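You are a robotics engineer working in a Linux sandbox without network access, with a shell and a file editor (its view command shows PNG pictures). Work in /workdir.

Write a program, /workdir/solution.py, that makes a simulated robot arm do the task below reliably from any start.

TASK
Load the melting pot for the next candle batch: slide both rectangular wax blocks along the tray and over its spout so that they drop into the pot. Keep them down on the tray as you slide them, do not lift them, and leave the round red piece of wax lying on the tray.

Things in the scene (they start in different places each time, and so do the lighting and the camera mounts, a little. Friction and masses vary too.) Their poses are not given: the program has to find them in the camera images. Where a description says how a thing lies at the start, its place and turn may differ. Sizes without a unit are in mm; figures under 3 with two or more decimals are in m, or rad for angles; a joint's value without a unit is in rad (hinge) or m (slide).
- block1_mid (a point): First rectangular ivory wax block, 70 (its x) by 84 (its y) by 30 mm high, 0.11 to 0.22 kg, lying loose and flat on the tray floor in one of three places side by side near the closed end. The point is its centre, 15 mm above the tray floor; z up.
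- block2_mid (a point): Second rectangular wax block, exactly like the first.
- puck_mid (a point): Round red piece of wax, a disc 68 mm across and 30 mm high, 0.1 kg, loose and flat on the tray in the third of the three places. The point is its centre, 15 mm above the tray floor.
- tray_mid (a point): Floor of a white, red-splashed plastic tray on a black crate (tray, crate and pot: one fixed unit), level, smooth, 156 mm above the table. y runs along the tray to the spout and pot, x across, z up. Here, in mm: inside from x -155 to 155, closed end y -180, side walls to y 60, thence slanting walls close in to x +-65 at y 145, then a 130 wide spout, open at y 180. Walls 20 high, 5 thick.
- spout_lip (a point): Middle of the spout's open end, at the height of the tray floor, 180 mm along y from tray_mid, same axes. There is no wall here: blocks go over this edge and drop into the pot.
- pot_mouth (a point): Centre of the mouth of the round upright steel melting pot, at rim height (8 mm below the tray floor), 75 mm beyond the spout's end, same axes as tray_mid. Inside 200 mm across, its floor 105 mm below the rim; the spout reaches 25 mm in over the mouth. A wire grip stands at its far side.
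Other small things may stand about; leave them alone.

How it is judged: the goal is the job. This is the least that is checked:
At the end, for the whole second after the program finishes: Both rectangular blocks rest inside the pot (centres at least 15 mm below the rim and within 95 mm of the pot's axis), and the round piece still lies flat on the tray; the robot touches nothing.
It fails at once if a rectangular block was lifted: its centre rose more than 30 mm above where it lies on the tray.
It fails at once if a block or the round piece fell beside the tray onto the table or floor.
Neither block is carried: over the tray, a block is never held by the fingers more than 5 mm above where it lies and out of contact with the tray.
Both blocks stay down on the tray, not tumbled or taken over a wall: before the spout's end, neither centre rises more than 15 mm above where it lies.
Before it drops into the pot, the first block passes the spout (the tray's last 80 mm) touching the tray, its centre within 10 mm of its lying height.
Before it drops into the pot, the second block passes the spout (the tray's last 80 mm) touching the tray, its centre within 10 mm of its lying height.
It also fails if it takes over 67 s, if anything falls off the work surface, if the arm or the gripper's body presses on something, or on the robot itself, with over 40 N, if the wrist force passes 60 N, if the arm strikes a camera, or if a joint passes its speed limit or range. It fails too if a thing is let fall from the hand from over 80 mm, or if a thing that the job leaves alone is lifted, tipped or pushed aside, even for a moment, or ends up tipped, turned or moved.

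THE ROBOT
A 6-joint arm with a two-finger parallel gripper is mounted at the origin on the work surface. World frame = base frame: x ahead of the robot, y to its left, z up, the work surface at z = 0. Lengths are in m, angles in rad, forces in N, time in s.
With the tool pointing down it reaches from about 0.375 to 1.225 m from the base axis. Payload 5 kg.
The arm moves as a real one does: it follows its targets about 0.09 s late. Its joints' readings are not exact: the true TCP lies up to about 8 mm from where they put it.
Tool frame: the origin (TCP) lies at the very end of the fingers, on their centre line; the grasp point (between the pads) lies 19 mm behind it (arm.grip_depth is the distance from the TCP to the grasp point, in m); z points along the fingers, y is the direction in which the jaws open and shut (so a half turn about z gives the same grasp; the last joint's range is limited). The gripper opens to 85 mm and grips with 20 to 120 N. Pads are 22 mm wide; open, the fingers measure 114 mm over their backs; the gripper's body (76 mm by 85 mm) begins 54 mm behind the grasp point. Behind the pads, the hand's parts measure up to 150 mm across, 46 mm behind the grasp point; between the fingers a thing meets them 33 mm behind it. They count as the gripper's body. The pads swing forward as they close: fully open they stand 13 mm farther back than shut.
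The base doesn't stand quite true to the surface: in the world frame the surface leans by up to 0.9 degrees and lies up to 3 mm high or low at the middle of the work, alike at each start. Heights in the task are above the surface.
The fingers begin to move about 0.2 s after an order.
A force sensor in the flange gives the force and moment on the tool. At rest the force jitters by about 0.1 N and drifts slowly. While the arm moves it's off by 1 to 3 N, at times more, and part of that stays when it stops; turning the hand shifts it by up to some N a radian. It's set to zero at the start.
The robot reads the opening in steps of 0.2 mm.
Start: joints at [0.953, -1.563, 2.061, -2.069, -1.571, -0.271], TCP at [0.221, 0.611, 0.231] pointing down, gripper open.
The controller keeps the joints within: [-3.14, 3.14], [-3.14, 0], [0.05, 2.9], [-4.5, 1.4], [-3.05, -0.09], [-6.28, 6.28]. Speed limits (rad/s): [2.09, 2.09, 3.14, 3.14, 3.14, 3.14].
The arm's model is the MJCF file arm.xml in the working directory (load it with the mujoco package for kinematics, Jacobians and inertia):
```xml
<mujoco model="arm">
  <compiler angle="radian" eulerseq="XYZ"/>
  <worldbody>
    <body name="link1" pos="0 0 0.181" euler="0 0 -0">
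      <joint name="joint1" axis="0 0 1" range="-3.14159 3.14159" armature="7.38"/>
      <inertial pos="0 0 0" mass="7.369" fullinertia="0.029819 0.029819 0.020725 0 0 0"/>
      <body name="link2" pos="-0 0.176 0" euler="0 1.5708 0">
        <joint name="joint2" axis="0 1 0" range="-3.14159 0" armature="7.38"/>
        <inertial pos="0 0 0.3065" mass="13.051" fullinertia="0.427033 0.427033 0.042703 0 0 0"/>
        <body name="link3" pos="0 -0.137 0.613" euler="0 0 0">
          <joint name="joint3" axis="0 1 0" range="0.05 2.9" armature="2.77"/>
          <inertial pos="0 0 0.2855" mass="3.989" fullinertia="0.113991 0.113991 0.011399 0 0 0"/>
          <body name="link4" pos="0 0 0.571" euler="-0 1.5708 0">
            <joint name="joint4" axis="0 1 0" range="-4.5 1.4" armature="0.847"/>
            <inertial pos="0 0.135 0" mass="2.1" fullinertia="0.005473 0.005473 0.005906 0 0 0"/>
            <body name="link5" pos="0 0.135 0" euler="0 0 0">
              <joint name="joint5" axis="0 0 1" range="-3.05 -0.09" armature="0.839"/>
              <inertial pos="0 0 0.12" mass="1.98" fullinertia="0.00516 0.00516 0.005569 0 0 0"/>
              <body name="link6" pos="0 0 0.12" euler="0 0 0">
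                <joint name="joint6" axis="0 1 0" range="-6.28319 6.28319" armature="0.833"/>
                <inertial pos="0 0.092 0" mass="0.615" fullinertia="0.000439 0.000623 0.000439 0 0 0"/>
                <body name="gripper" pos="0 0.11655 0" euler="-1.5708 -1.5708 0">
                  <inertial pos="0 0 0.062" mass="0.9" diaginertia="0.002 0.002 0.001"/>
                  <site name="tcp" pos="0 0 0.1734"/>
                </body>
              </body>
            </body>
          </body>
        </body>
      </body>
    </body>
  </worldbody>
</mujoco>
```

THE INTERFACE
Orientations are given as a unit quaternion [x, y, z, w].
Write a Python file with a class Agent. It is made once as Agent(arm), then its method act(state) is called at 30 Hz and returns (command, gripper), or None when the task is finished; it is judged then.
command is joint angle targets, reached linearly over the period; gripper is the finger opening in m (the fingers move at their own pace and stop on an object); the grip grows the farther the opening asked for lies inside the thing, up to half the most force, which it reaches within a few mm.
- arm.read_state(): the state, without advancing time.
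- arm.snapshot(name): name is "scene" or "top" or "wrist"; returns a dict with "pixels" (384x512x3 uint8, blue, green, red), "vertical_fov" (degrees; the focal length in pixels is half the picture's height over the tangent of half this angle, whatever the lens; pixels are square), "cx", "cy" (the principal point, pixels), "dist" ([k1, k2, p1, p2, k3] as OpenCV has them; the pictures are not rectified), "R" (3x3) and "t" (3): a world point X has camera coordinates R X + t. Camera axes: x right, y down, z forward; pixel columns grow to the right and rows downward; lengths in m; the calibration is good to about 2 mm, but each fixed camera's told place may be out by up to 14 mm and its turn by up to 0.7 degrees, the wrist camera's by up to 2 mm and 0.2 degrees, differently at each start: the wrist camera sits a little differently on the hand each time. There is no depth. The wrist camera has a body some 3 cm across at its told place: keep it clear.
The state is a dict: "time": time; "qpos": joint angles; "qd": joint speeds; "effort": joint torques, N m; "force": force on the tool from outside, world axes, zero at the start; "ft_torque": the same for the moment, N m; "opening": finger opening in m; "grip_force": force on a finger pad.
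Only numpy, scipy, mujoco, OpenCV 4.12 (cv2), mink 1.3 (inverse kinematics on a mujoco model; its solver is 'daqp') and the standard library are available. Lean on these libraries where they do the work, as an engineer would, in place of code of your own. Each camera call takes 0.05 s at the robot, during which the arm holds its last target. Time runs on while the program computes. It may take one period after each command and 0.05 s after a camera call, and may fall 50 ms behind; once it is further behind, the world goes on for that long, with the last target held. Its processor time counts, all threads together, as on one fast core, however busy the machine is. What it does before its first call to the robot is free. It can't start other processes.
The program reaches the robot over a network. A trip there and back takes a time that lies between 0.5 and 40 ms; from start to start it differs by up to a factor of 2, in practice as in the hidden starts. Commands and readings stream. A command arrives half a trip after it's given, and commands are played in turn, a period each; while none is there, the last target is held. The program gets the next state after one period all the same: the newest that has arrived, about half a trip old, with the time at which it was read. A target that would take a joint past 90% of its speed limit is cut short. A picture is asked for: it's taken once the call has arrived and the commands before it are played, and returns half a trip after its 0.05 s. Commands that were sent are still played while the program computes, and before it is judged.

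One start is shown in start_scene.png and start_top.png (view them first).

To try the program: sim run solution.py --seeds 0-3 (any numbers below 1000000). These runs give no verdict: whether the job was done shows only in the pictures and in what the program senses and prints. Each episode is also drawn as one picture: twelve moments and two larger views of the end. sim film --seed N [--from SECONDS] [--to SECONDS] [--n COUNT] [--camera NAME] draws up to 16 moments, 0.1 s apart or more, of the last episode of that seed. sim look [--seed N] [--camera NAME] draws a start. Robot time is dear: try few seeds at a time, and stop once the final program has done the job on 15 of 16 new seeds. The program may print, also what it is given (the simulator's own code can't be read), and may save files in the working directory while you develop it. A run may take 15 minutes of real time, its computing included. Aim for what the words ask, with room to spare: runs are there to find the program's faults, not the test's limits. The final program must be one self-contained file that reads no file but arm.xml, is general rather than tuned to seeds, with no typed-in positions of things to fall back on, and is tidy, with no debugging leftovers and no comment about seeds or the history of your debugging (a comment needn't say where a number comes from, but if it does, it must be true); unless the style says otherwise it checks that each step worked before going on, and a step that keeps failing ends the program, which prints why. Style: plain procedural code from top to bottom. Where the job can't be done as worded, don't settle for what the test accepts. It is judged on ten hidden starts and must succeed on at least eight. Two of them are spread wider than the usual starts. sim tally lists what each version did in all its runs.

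View /workdir/start_scene.png

View /workdir/start_top.png

```bash
cd /workdir; ls -la; cat arm.xml; sim --help; sim run --help; sim look --help; sim film --help; nproc
```

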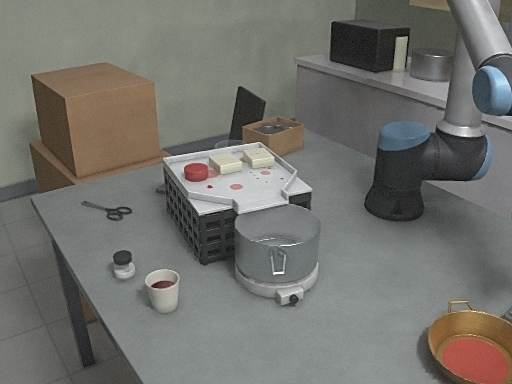

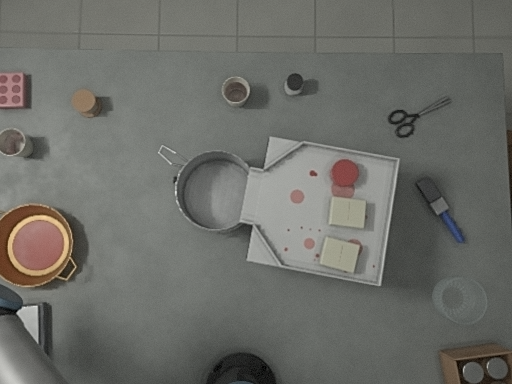

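```text
total 548
drwxr-xr-x  3 agent agent   4096 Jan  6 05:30 .
drwxr-xr-x 23 root  root    4096 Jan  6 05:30 ..
-rw-r--r--  1 agent agent   1916 Jan  1  1970 arm.xml
drwxr-xr-x  2 agent agent   4096 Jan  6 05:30 pics
-rw-r--r--  1 agent agent 278957 Jan  1  1970 start_scene.png
-rw-r--r--  1 agent agent 260332 Jan  1  1970 start_top.png
<mujoco model="arm">
  <compiler angle="radian" eulerseq="XYZ"/>
  <worldbody>
    <body name="link1" pos="0 0 0.181" euler="0 0 -0">
      <joint name="joint1" axis="0 0 1" range="-3.14159 3.14159" armature="7.38"/>
      <inertial pos="0 0 0" mass="7.369" fullinertia="0.029819 0.029819 0.020725 0 0 0"/>
      <body name="link2" pos="-0 0.176 0" euler="0 1.5708 0">
        <joint name="joint2" axis="0 1 0" range="-3.14159 0" armature="7.38"/>
        <inertial pos="0 0 0.3065" mass="13.051" fullinertia="0.427033 0.427033 0.042703 0 0 0"/>
        <body name="link3" pos="0 -0.137 0.613" euler="0 0 0">
          <joint name="joint3" axis="0 1 0" range="0.05 2.9" armature="2.77"/>
          <inertial pos="0 0 0.2855" mass="3.989" fullinertia="0.113991 0.113991 0.011399 0 0 0"/>
          <body name="link4" pos="0 0 0.571" euler="-0 1.5708 0">
            <joint name="joint4" axis="0 1 0" range="-4.5 1.4" armature="0.847"/>
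            <inertial pos="0 0.135 0" mass="2.1" fullinertia="0.005473 0.005473 0.005906 0 0 0"/>
            <body name="link5" pos="0 0.135 0" euler="0 0 0">
              <joint name="joint5" axis="0 0 1" range="-3.05 -0.09" armature="0.839"/>
              <inertial pos="0 0 0.12" mass="1.98" fullinertia="0.00516 0.00516 0.005569 0 0 0"/>
              <body name="link6" pos="0 0 0.12" euler="0 0 0">
                <joint name="joint6" axis="0 1 0" range="-6.28319 6.28319" armature="0.833"/>
                <inertial pos="0 0.092 0" mass="0.615" fullinertia="0.000439 0.000623 0.000439 0 0 0"/>
                <body name="gripper" pos="0 0.11655 0" euler="-1.5708 -1.5708 0">
                  <inertial pos="0 0 0.062" mass="0.9" diaginertia="0.002 0.002 0.001"/>
                  <site name="tcp" pos="0 0 0.1734"/>
                </body>
              </body>
            </body>
          </body>
        </body>
      </body>
    </body>
  </worldbody>
</mujoco>usage: sim [-h] {run,look,film,tally} ...

positional arguments:
  {run,look,film,tally}

options:
  -h, --help            show this help message and exit
usage: sim run [-h] [--seeds SEEDS] [--film] program

positional arguments:
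  program

options:
  -h, --help     show this help message and exit
  --seeds SEEDS
  --film
usage: sim look [-h] [--seed SEED] [--camera CAMERA]

options:
  -h, --help       show this help message and exit
  --seed SEED
  --camera CAMERA
usage: sim film [-h] [--seed SEED] [--from START] [--to STOP] [--n N]
                [--camera CAMERA]

options:
  -h, --help       show this help message and exit
  --seed SEED
  --from START
  --to STOP
  --n N
  --camera CAMERA
4
```

```bash
cd /workdir; for s in 1 2 3 4 5 6 7 8; do sim look --seed $s --camera top; done; sim look --seed 1 --camera wrist; sim look --seed 1; ls pics; sim tally
```

```text
picture: /workdir/pics/look_1.png
picture: /workdir/pics/look_2.png
picture: /workdir/pics/look_3.png
picture: /workdir/pics/look_4.png
picture: /workdir/pics/look_5.png
picture: /workdir/pics/look_6.png
picture: /workdir/pics/look_7.png
picture: /workdir/pics/look_8.png
picture: /workdir/pics/look_9.png
picture: /workdir/pics/look_10.png
look_1.png
look_10.png
look_2.png
look_3.png
look_4.png
look_5.png
look_6.png
look_7.png
look_8.png
look_9.png
no runs yet
```

```bash
cd /workdir; python -c "
import cv2,numpy as np
ims=[cv2.imread(f'pics/look_{i}.png') for i in range(1,11)]
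print([i.shape for i in ims])
ims=[cv2.resize(i,(512,384)) for i in ims]
ims+= [ims[0]*0]*2
cv2.imwrite('m.png',np.vstack([np.hstack(ims[i:i+3]) for i in range(0,12,3)]))"
```

View /workdir/m.png

```text
[(384, 512, 3), (384, 512, 3), (384, 512, 3), (384, 512, 3), (384, 512, 3), (384, 512, 3), (384, 512, 3), (384, 512, 3), (384, 512, 3), (384, 512, 3)]
```

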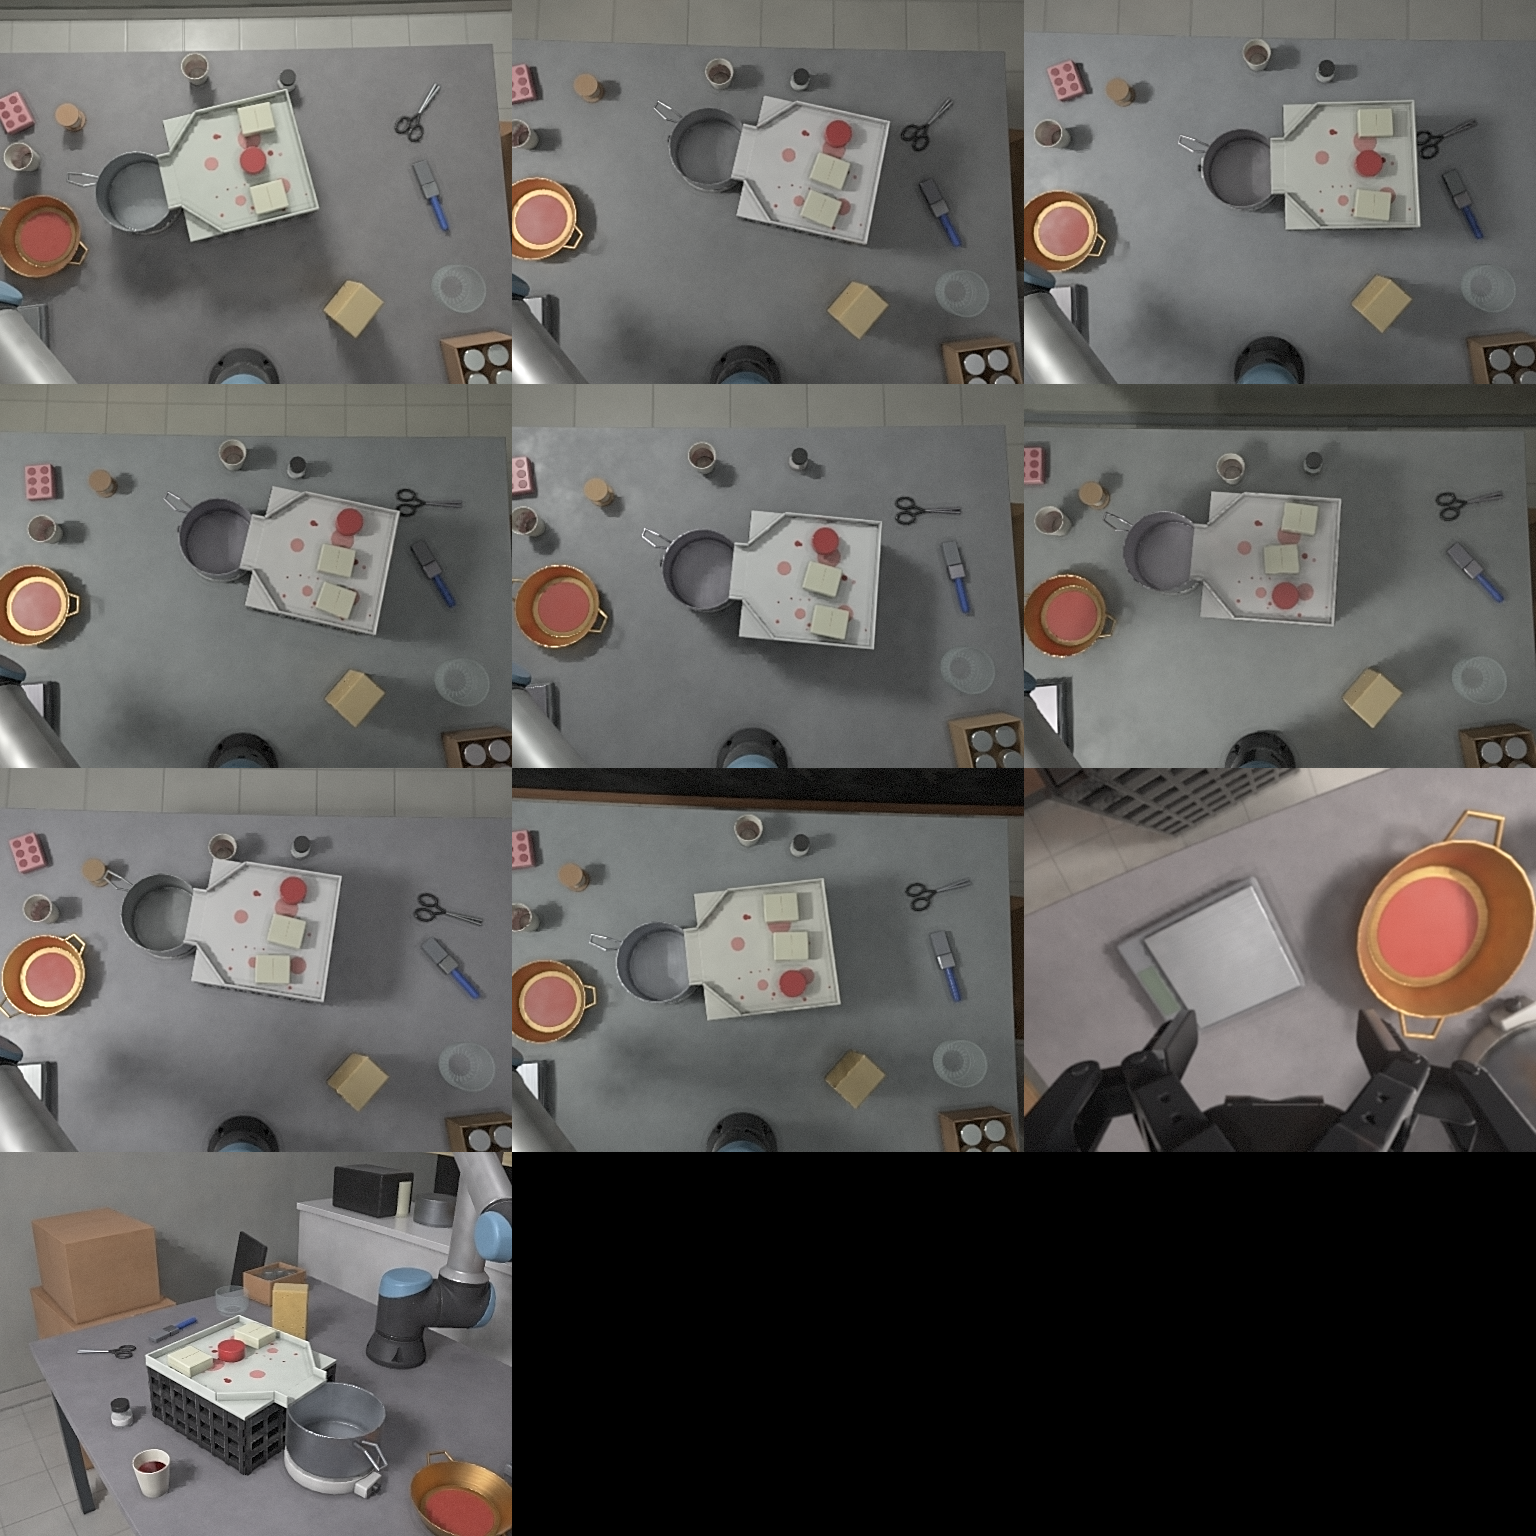

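```bash
cd /workdir; mkdir -p dev data; cat > dev/probe0.py <<'E'
import pickle, time, numpy as np
class Agent:
    def __init__(s, arm): s.arm=arm
    def act(s, st):
        d={n:s.arm.snapshot(n) for n in ("top","scene","wrist")}
        d['state']=st
        pickle.dump(d,open(f'/workdir/data/p0_{time.time():.2f}.pkl','wb'))
        print(st, s.arm.grip_depth, [a for a in dir(s.arm) if not a.startswith('_')])
        for n in ("top","scene","wrist"):
            print(n,{k:v for k,v in d[n].items() if k!='pixels'}, -np.array(d[n]['R']).T@np.array(d[n]['t']))
        return None
E
sim run dev/probe0.py --seeds 1; ls data
```

```text
seed 1: ran (1.5 s)
  peaks (forces smoothed over 0.04 s; joint_speed as a share of its limit): {'wrist_N': 0.02, 'joint_speed': 0.0}
  printed:
    {'time': 0.0, 'qpos': array([ 0.95300262, -1.56329313,  2.06120241, -2.06880992, -1.57079592,
           -0.27099283]), 'qd': array([-0.00055811,  0.00027646, -0.00135152, -0.000672  ,  0.00331284,
            0.00180454]), 'effort': array([-5.16139809e-01, -4.19676398e+01, -4.14106340e+01, -4.11328448e+00,
           -4.58587827e-03,  9.41839636e-03]), 'force': array([0., 0., 0.]), 'ft_torque': array([0.01221145, 0.0081405 , 0.00460141]), 'grip_force': 0.0, 'opening': 0.085511} 0.0187 ['MotionError', 'grip_depth', 'read_state', 'snapshot']
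    top {'vertical_fov': 42.75786783317059, 'cx': 254.0054956262102, 'cy': 185.82800899612022, 'dist': array([0.05583691, 0.        , 0.        , 0.        , 0.        ]), 'R': array([[-0.01980438, -0.99977574, -0.00750011],
           [-0.99124982,  0.02061358, -0.13037971],
           [ 0.13050507,  0.00485239, -0.99143577]]), 't': array([-0.00832931,  0.52283117,  1.32905096])} [ 0.34464346 -0.02555394  1.38577276]
    scene {'vertical_fov': 41.887189350277964, 'cx': 263.0502953235463, 'cy': 186.5591863178302, 'dist': array([-0.17666236,  0.        ,  0.        ,  0.        ,  0.        ]), 'R': array([[-0.81980626,  0.57245069,  0.01476175],
           [ 0.24554457,  0.37469878, -0.89404065],
           [-0.5173254 , -0.72931546, -0.44774256]]), 't': array([0.42230587, 0.03766332, 1.55871834])} [1.14332555 0.88093569 0.7253431 ]
    wrist {'vertical_fov': 69.74049763477748, 'cx': 256.99070931446323, 'cy': 190.2403453495028, 'dist': array([-0.04201862,  0.        ,  0.        ,  0.        ,  0.        ]), 'R': array([[ 9.40750965e-01, -3.39098165e-01, -2.37841501e-04],
           [-3.23456720e-01, -8.97567448e-01,  2.99580417e-01],
           [-1.01800648e-01, -2.81753635e-01, -9.54071023e-01]]), 't': array([-0.00104572,  0.58295246,  0.57462084])} [0.24804043 0.68478606 0.3735877 ]
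1 run
p0_1799213525.31.pkl
```

```bash
cd /workdir; cat > dev/a.py <<'E'
import pickle,glob,numpy as np,mujoco,cv2
d=pickle.load(open(glob.glob('data/p0*')[0],'rb'))
m=mujoco.MjModel.from_xml_path('arm.xml');D=mujoco.MjData(m)
D.qpos[:]=d['state']['qpos'];mujoco.mj_kinematics(m,D)
p=D.site_xpos[0];R=D.site_xmat[0].reshape(3,3)
np.set_printoptions(precision=4,suppress=True)
print(p,R)
w=d['wrist'];c=-w['R'].T@w['t']
print(R.T@(c-p), R.T@w['R'].T)
cv2.imwrite('m.png',cv2.resize(d['top']['pixels'][60:280,60:350],None,fx=4,fy=4,interpolation=cv2.INTER_CUBIC))
E
python dev/a.py
```

View /workdir/m.png

```text
[0.2209 0.6113 0.2313] [[ 0.3399  0.9405  0.0001]
 [ 0.9405 -0.3399  0.0001]
 [ 0.0001  0.     -1.    ]]
[ 0.0783  0.0005 -0.1422] [[ 0.0008 -0.954  -0.2997]
 [ 1.      0.0009 -0.    ]
 [ 0.0003 -0.2997  0.954 ]]
```

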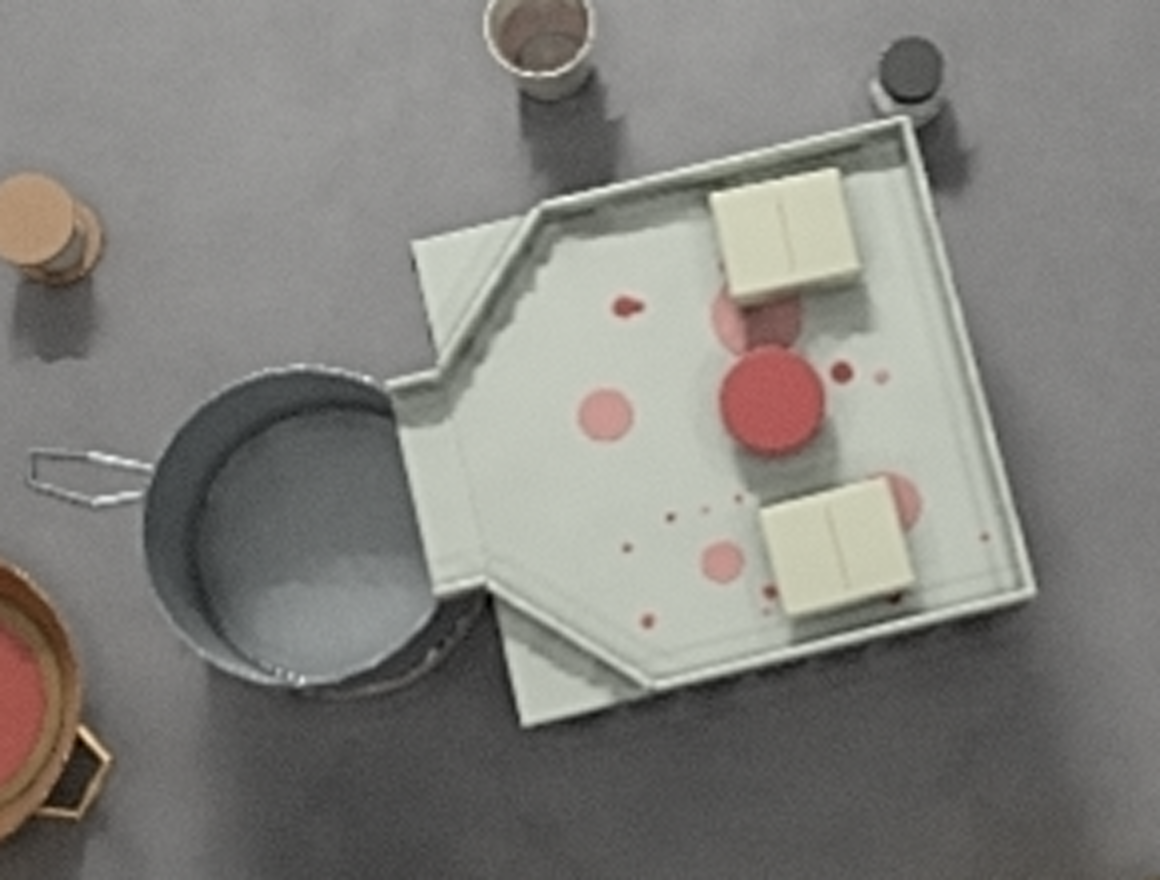

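```bash
cd /workdir; cat > dev/base.py <<'E'
import cv2, mink, mujoco, numpy as np
from scipy.optimize import least_squares
from scipy.spatial.transform import Rotation
from scipy.ndimage import map_coordinates
cv2.setNumThreads(1)
PERIOD=1/30
TRAY_HEIGHT=0.156
OUTLINE=np.array([[-160,-185],[160,-185],[160,150],[70,150],[70,180],[-70,180],[-70,150],[-160,150]])/1000
def project(shot, pts):
    h=shot['pixels'].shape[0]
    f=h/2/np.tan(np.radians(shot['vertical_fov'])/2)
    c=pts@shot['R'].T+shot['t']
    u=c[...,:2]/c[...,2:]
    r2=(u**2).sum(-1,keepdims=True)
    return f*u*(1+shot['dist'][0]*r2)+[shot['cx'],shot['cy']]
def rot2(a): return np.array([[np.cos(a),-np.sin(a)],[np.sin(a),np.cos(a)]])
def coarse(shot):
    cell=0.005
    xs=np.arange(0.1,1.25,cell); ys=np.arange(-0.75,0.75,cell)
    X,Y=np.meshgrid(xs,ys)
    uv=project(shot,np.dstack([X,Y,np.full_like(X,TRAY_HEIGHT+0.01)])).astype(np.float32)
    g=cv2.GaussianBlur(shot['pixels'].max(2),(0,0),1).astype(np.float32)
    plan=cv2.remap(np.log(g+20),uv,None,cv2.INTER_LINEAR,borderMode=cv2.BORDER_REPLICATE)
    best=(-9,)
    n=56
    for a in np.radians(np.arange(-180,180,3)):
        m=np.zeros((2*n+1,2*n+1),np.uint8)
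        cv2.fillPoly(m,[np.round((OUTLINE@rot2(a).T/cell+n)*16).astype(np.int32)],1,shift=4)
        k=cv2.getStructuringElement(cv2.MORPH_ELLIPSE,(9,9))
        inner=(m-cv2.erode(m,k)).astype(np.float32); outer=(cv2.dilate(m,k)-m).astype(np.float32)
        s=cv2.matchTemplate(plan,inner/inner.sum()-outer/outer.sum(),cv2.TM_CCORR)
        _,v,_,(i,j)=cv2.minMaxLoc(s)
        if v>best[0]: best=(v,xs[i+n],ys[j+n],a)
    return best
E
cat > dev/a.py <<'E'
import sys;sys.path.insert(0,'dev')
from base import *
import pickle,glob,time
d=pickle.load(open(glob.glob('data/p0*')[0],'rb'))
for f in ['start_top.png']+[f'pics/look_{i}.png' for i in range(1,9)]:
    s=dict(d['top']);s['pixels']=cv2.imread(f)
    t=time.time();print(np.round(coarse(s),3),time.time()-t)
E
python dev/a.py
```

```text
[ 0.29   0.45  -0.17  -0.209] 0.10223746299743652
[0.349 0.565 0.035 0.262] 0.09811043739318848
[ 0.392  0.555 -0.125 -0.262] 0.09752297401428223
[ 0.387  0.56  -0.185  0.   ] 0.09641194343566895
[ 0.354  0.54  -0.175 -0.262] 0.09699463844299316
[ 0.445  0.49  -0.115 -0.105] 0.09719347953796387
[ 0.263  0.54   0.015 -0.105] 0.09657144546508789
[ 0.382  0.575 -0.035 -0.157] 0.09755682945251465
[0.361 0.52  0.    0.105] 0.09670090675354004
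```

```bash
cd /workdir; (cat dev/base.py; cat <<'E'
import pickle,time
MODEL=mujoco.MjModel.from_xml_path('arm.xml')
CONF=mink.Configuration(MODEL)
TASK=mink.FrameTask('tcp','site',1.0,0.5)
def down(a):
    return np.array([[np.cos(a),np.sin(a),0],[np.sin(a),-np.cos(a),0],[0,0,-1]])
def ik(q,p,a):
    CONF.update(q)
    TASK.set_target(mink.SE3.from_rotation_and_translation(mink.SO3.from_matrix(down(a)),p))
    for _ in range(3):
        CONF.integrate_inplace(mink.solve_ik(CONF,[TASK],1.0,'daqp',1e-8),1.0)
    return CONF.q
def fk(q):
    CONF.update(q);T=CONF.get_transform_frame_to_world('tcp','site');R=T.rotation().as_matrix()
    return np.r_[T.translation(),np.arctan2(R[1,0],R[0,0])]
def job(arm):
    q=arm.read_state()['qpos'].copy(); cur=fk(q); out={}
    out['top']=arm.snapshot('top')
    v,x,y,a=coarse(out['top']); out['tray']=(x,y,a)
    def W(u,v,z): return np.r_[np.array([x,y])+rot2(a)@[u,v],z+TRAY_HEIGHT,a+np.pi/2]
    up=cur.copy();up[2]=0.4
    for name,goal,T,op in [(None,up,0.9,.04),('over',W(0,-0.03,0.31),2.2,.04),('mid',W(0,-0.14,0.16),1.2,.04),('h1',W(.1,-0.16,0.055),1,.04),('h2',W(-.1,-0.16,0.055),1.2,.03),('pot',W(0,0.17,0.12),1.5,.0)]:
        n=int(T*30)
        for i in range(1,n+1):
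            s=i/n;s=s**3*(10-15*s+6*s*s);p=cur+(goal-cur)*s
            q=ik(q,p[:3],p[3]); yield q,op
        cur=goal
        if name:
            for i in range(10): yield q,op
            out[name]=arm.snapshot('wrist'); out[name]['state']=st=arm.read_state()
            print(name,np.round(fk(st['qpos'])-goal,4),st['force'],st['opening'],st['time'])
    pickle.dump(out,open(f'/workdir/data/p1_{time.time():.2f}.pkl','wb'))
class Agent:
    def __init__(s,arm): s.g=job(arm)
    def act(s,st): return next(s.g,None)
E
) > dev/probe1.py; sim run dev/probe1.py --seeds 0-2
python -c "
import pickle,glob,cv2,numpy as np
r=[]
for f in sorted(glob.glob('data/p1*')):
    d=pickle.load(open(f,'rb'));r.append(np.vstack([d[k]['pixels'] for k in ['over','mid','h1','h2','pot']]))
cv2.imwrite('m.png',np.hstack(r))"
```

View /workdir/m.png

```text
seed 0: ran (11.48 s, 0.06 s of it while the program computed)
  peaks (forces smoothed over 0.04 s; joint_speed as a share of its limit): {'wrist_N': 1.72, 'joint_speed': 0.84}
  printed:
    over [ 0. -0.  0.  0.] [-1.45151544  0.65188748 -0.18104469] 0.040076 3.6333
    mid [-0.  0. -0.  0.] [-1.0541315   0.52975742  0.0019735 ] 0.040076 5.2417
    h1 [-0. -0.  0.  0.] [-0.98563609  0.57650027 -0.03884415] 0.040076 6.65
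    h2 [-0.  0. -0. -0.] [-0.19263089  0.45583557  0.0645321 ] 0.030057 8.2667
    pot [0. 0. 0. 0.] [-0.69183528 -0.46566766  0.44022571] 0.0 10.175
seed 1: ran (11.37 s)
  peaks (forces smoothed over 0.04 s; joint_speed as a share of its limit): {'wrist_N': 1.72, 'joint_speed': 0.59}
  printed:
    over [ 0.  0.  0. -0.] [ 1.74896565  2.74134379 -0.13316916] 0.040076 3.5583
    mid [-0.  0.  0.  0.] [1.99891716 2.55678692 0.55374162] 0.040076 5.1583
    h1 [ 0. -0.  0. -0.] [0.98412613 2.28309843 0.05783832] 0.040076 6.5583
    h2 [-0.  0.  0. -0.] [2.62202512 2.61764954 0.12031586] 0.030057 8.1583
    pot [-0.  0.  0. -0.] [1.41814245 2.14990833 0.13262865] 0.0 10.0583
seed 2: ran (11.42 s, 0.06 s of it while the program computed)
  peaks (forces smoothed over 0.04 s; joint_speed as a share of its limit): {'wrist_N': 1.72, 'joint_speed': 0.79}
  printed:
    over [0. 0. 0. 0.] [0.33949994 0.13425345 0.45494862] 0.040076 3.6167
    mid [ 0. -0.  0. -0.] [0.06197227 0.15083073 0.17386059] 0.040076 5.2167
    h1 [-0. -0. -0. -0.] [ 0.12974696 -0.67271533 -0.06284471] 0.040076 6.6167
    h2 [ 0. -0.  0. -0.] [ 0.57890416 -0.42434124  0.00729419] 0.030057 8.2167
    pot [ 0.  0.  0. -0.] [-0.04507034 -0.4429644  -0.42035707] 0.0 10.1167
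seed 0 drawn, picture: /workdir/pics/film_4_0.png
seed 1 drawn, picture: /workdir/pics/film_4_1.png
seed 2 drawn, picture: /workdir/pics/film_4_2.png
3 run
```

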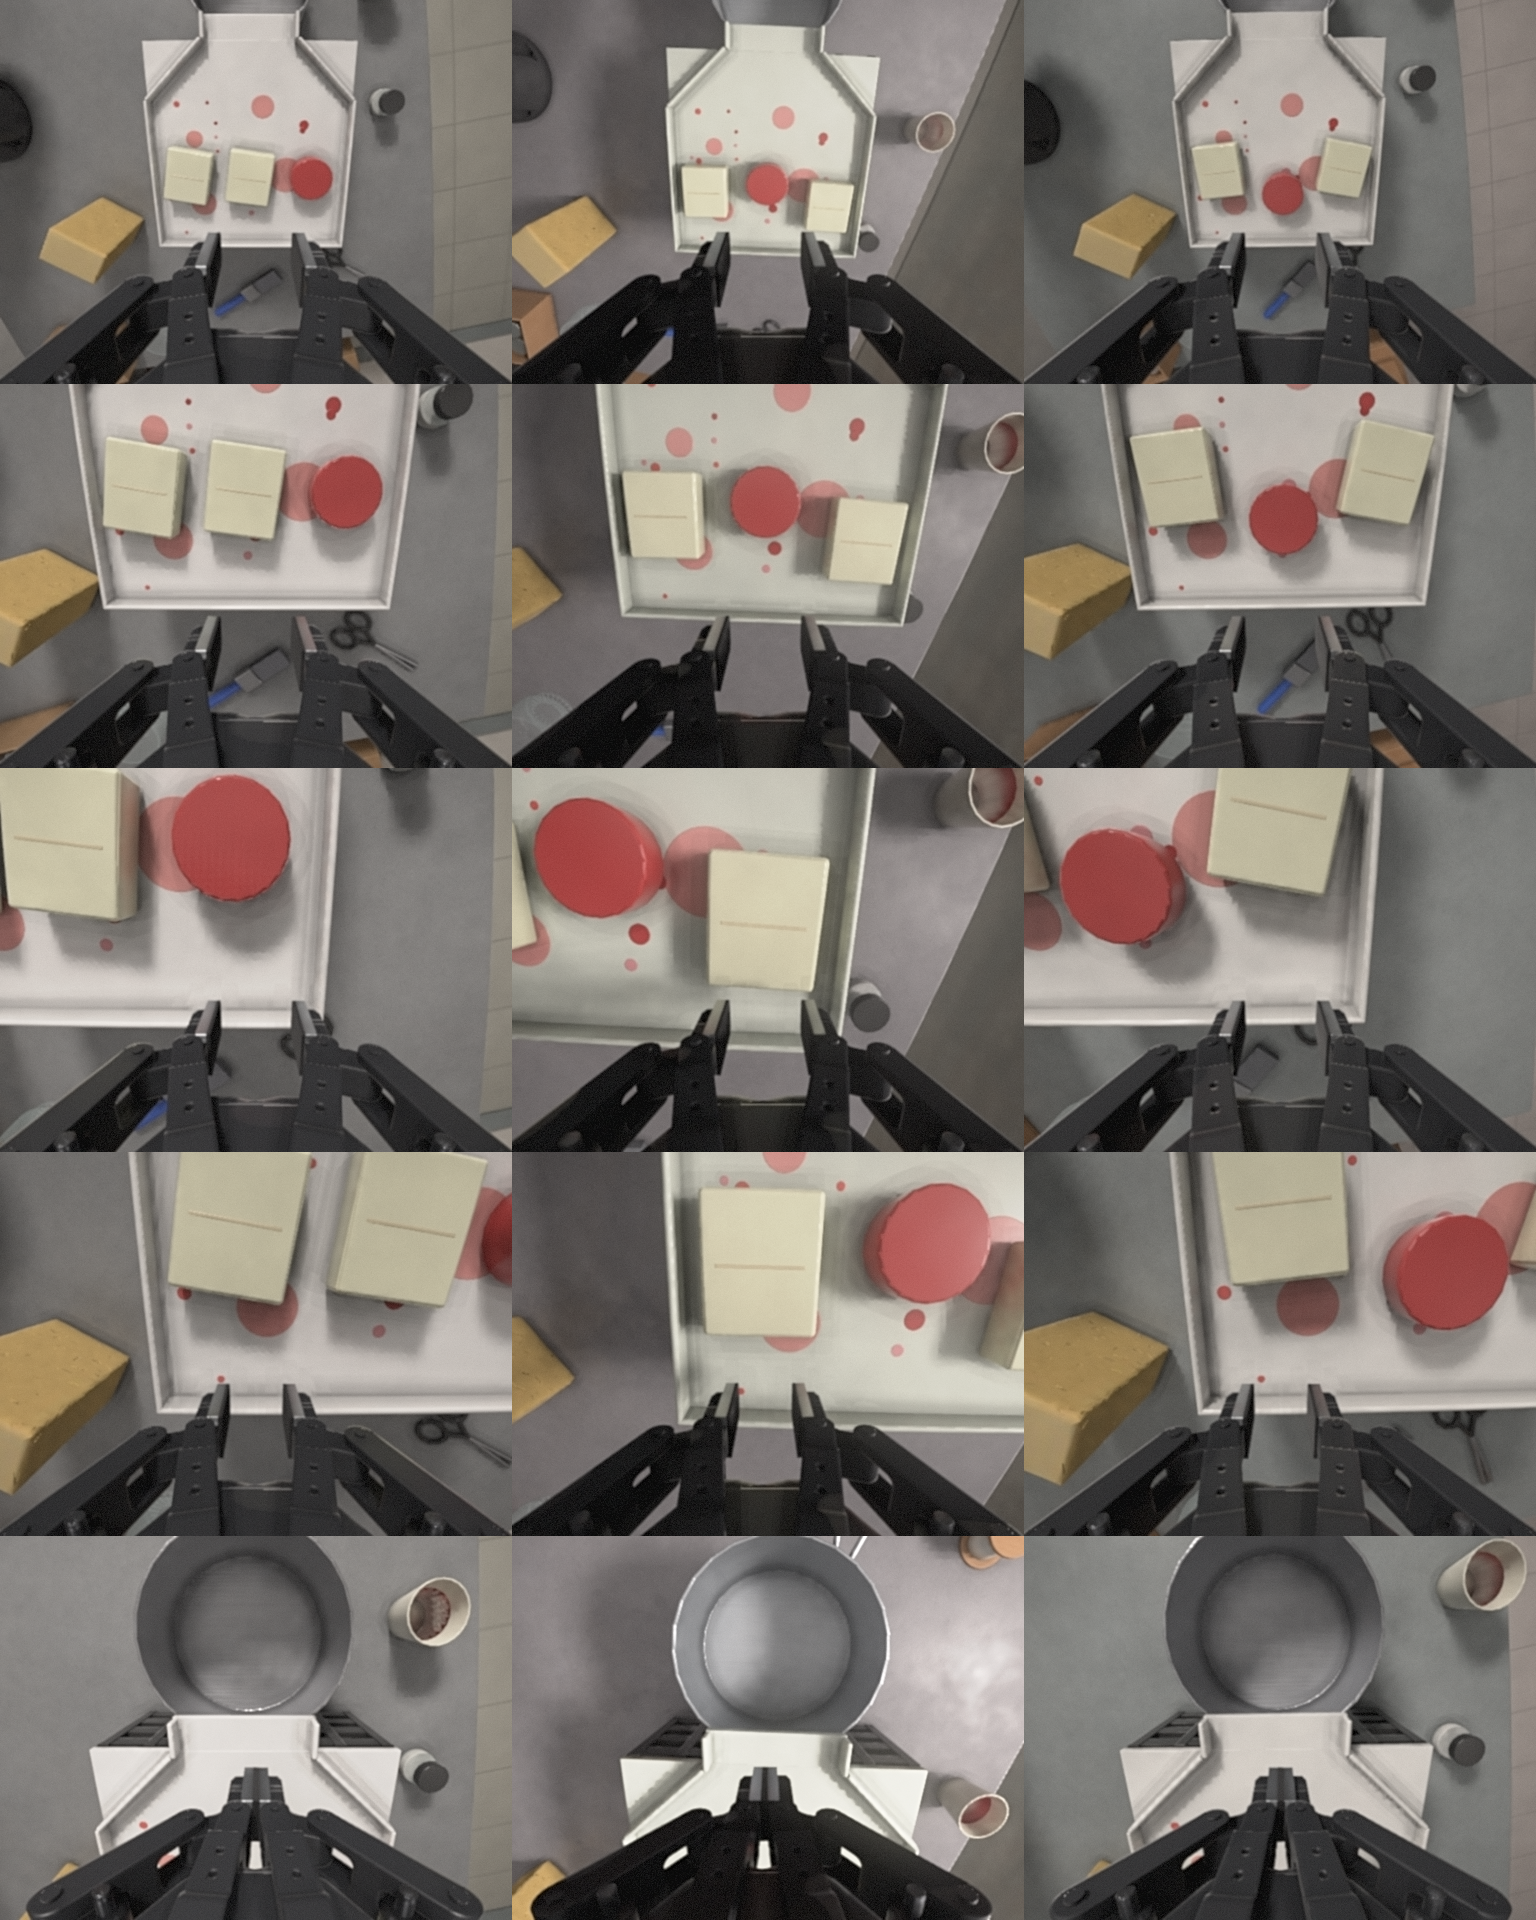

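```bash
cd /workdir; cat > dev/a.py <<'E'
import sys;sys.path.insert(0,'dev')
from base import *
import pickle,glob,time
rows=[]
for f in sorted(glob.glob('data/p1*')):
    d=pickle.load(open(f,'rb'));r=[]
    for k in ['over','mid','h1']:
        p=cv2.GaussianBlur(d[k]['pixels'].astype(np.float32),(0,0),0.8)+5
        b,g,rr=p.transpose(2,0,1)
        y=np.log(g/b); red=np.log(rr/g)
        r.append(np.clip(128+y*500,0,255).astype(np.uint8))
    rows.append(np.hstack(r))
cv2.imwrite('m.png',np.vstack(rows))
d=pickle.load(open(sorted(glob.glob('data/p1*'))[2],'rb'))
cv2.imwrite('m2.png',cv2.resize(d['over']['pixels'][:270,120:390],None,fx=4,fy=4,interpolation=cv2.INTER_CUBIC))
E
python dev/a.py
```

View /workdir/m.png

View /workdir/m2.png

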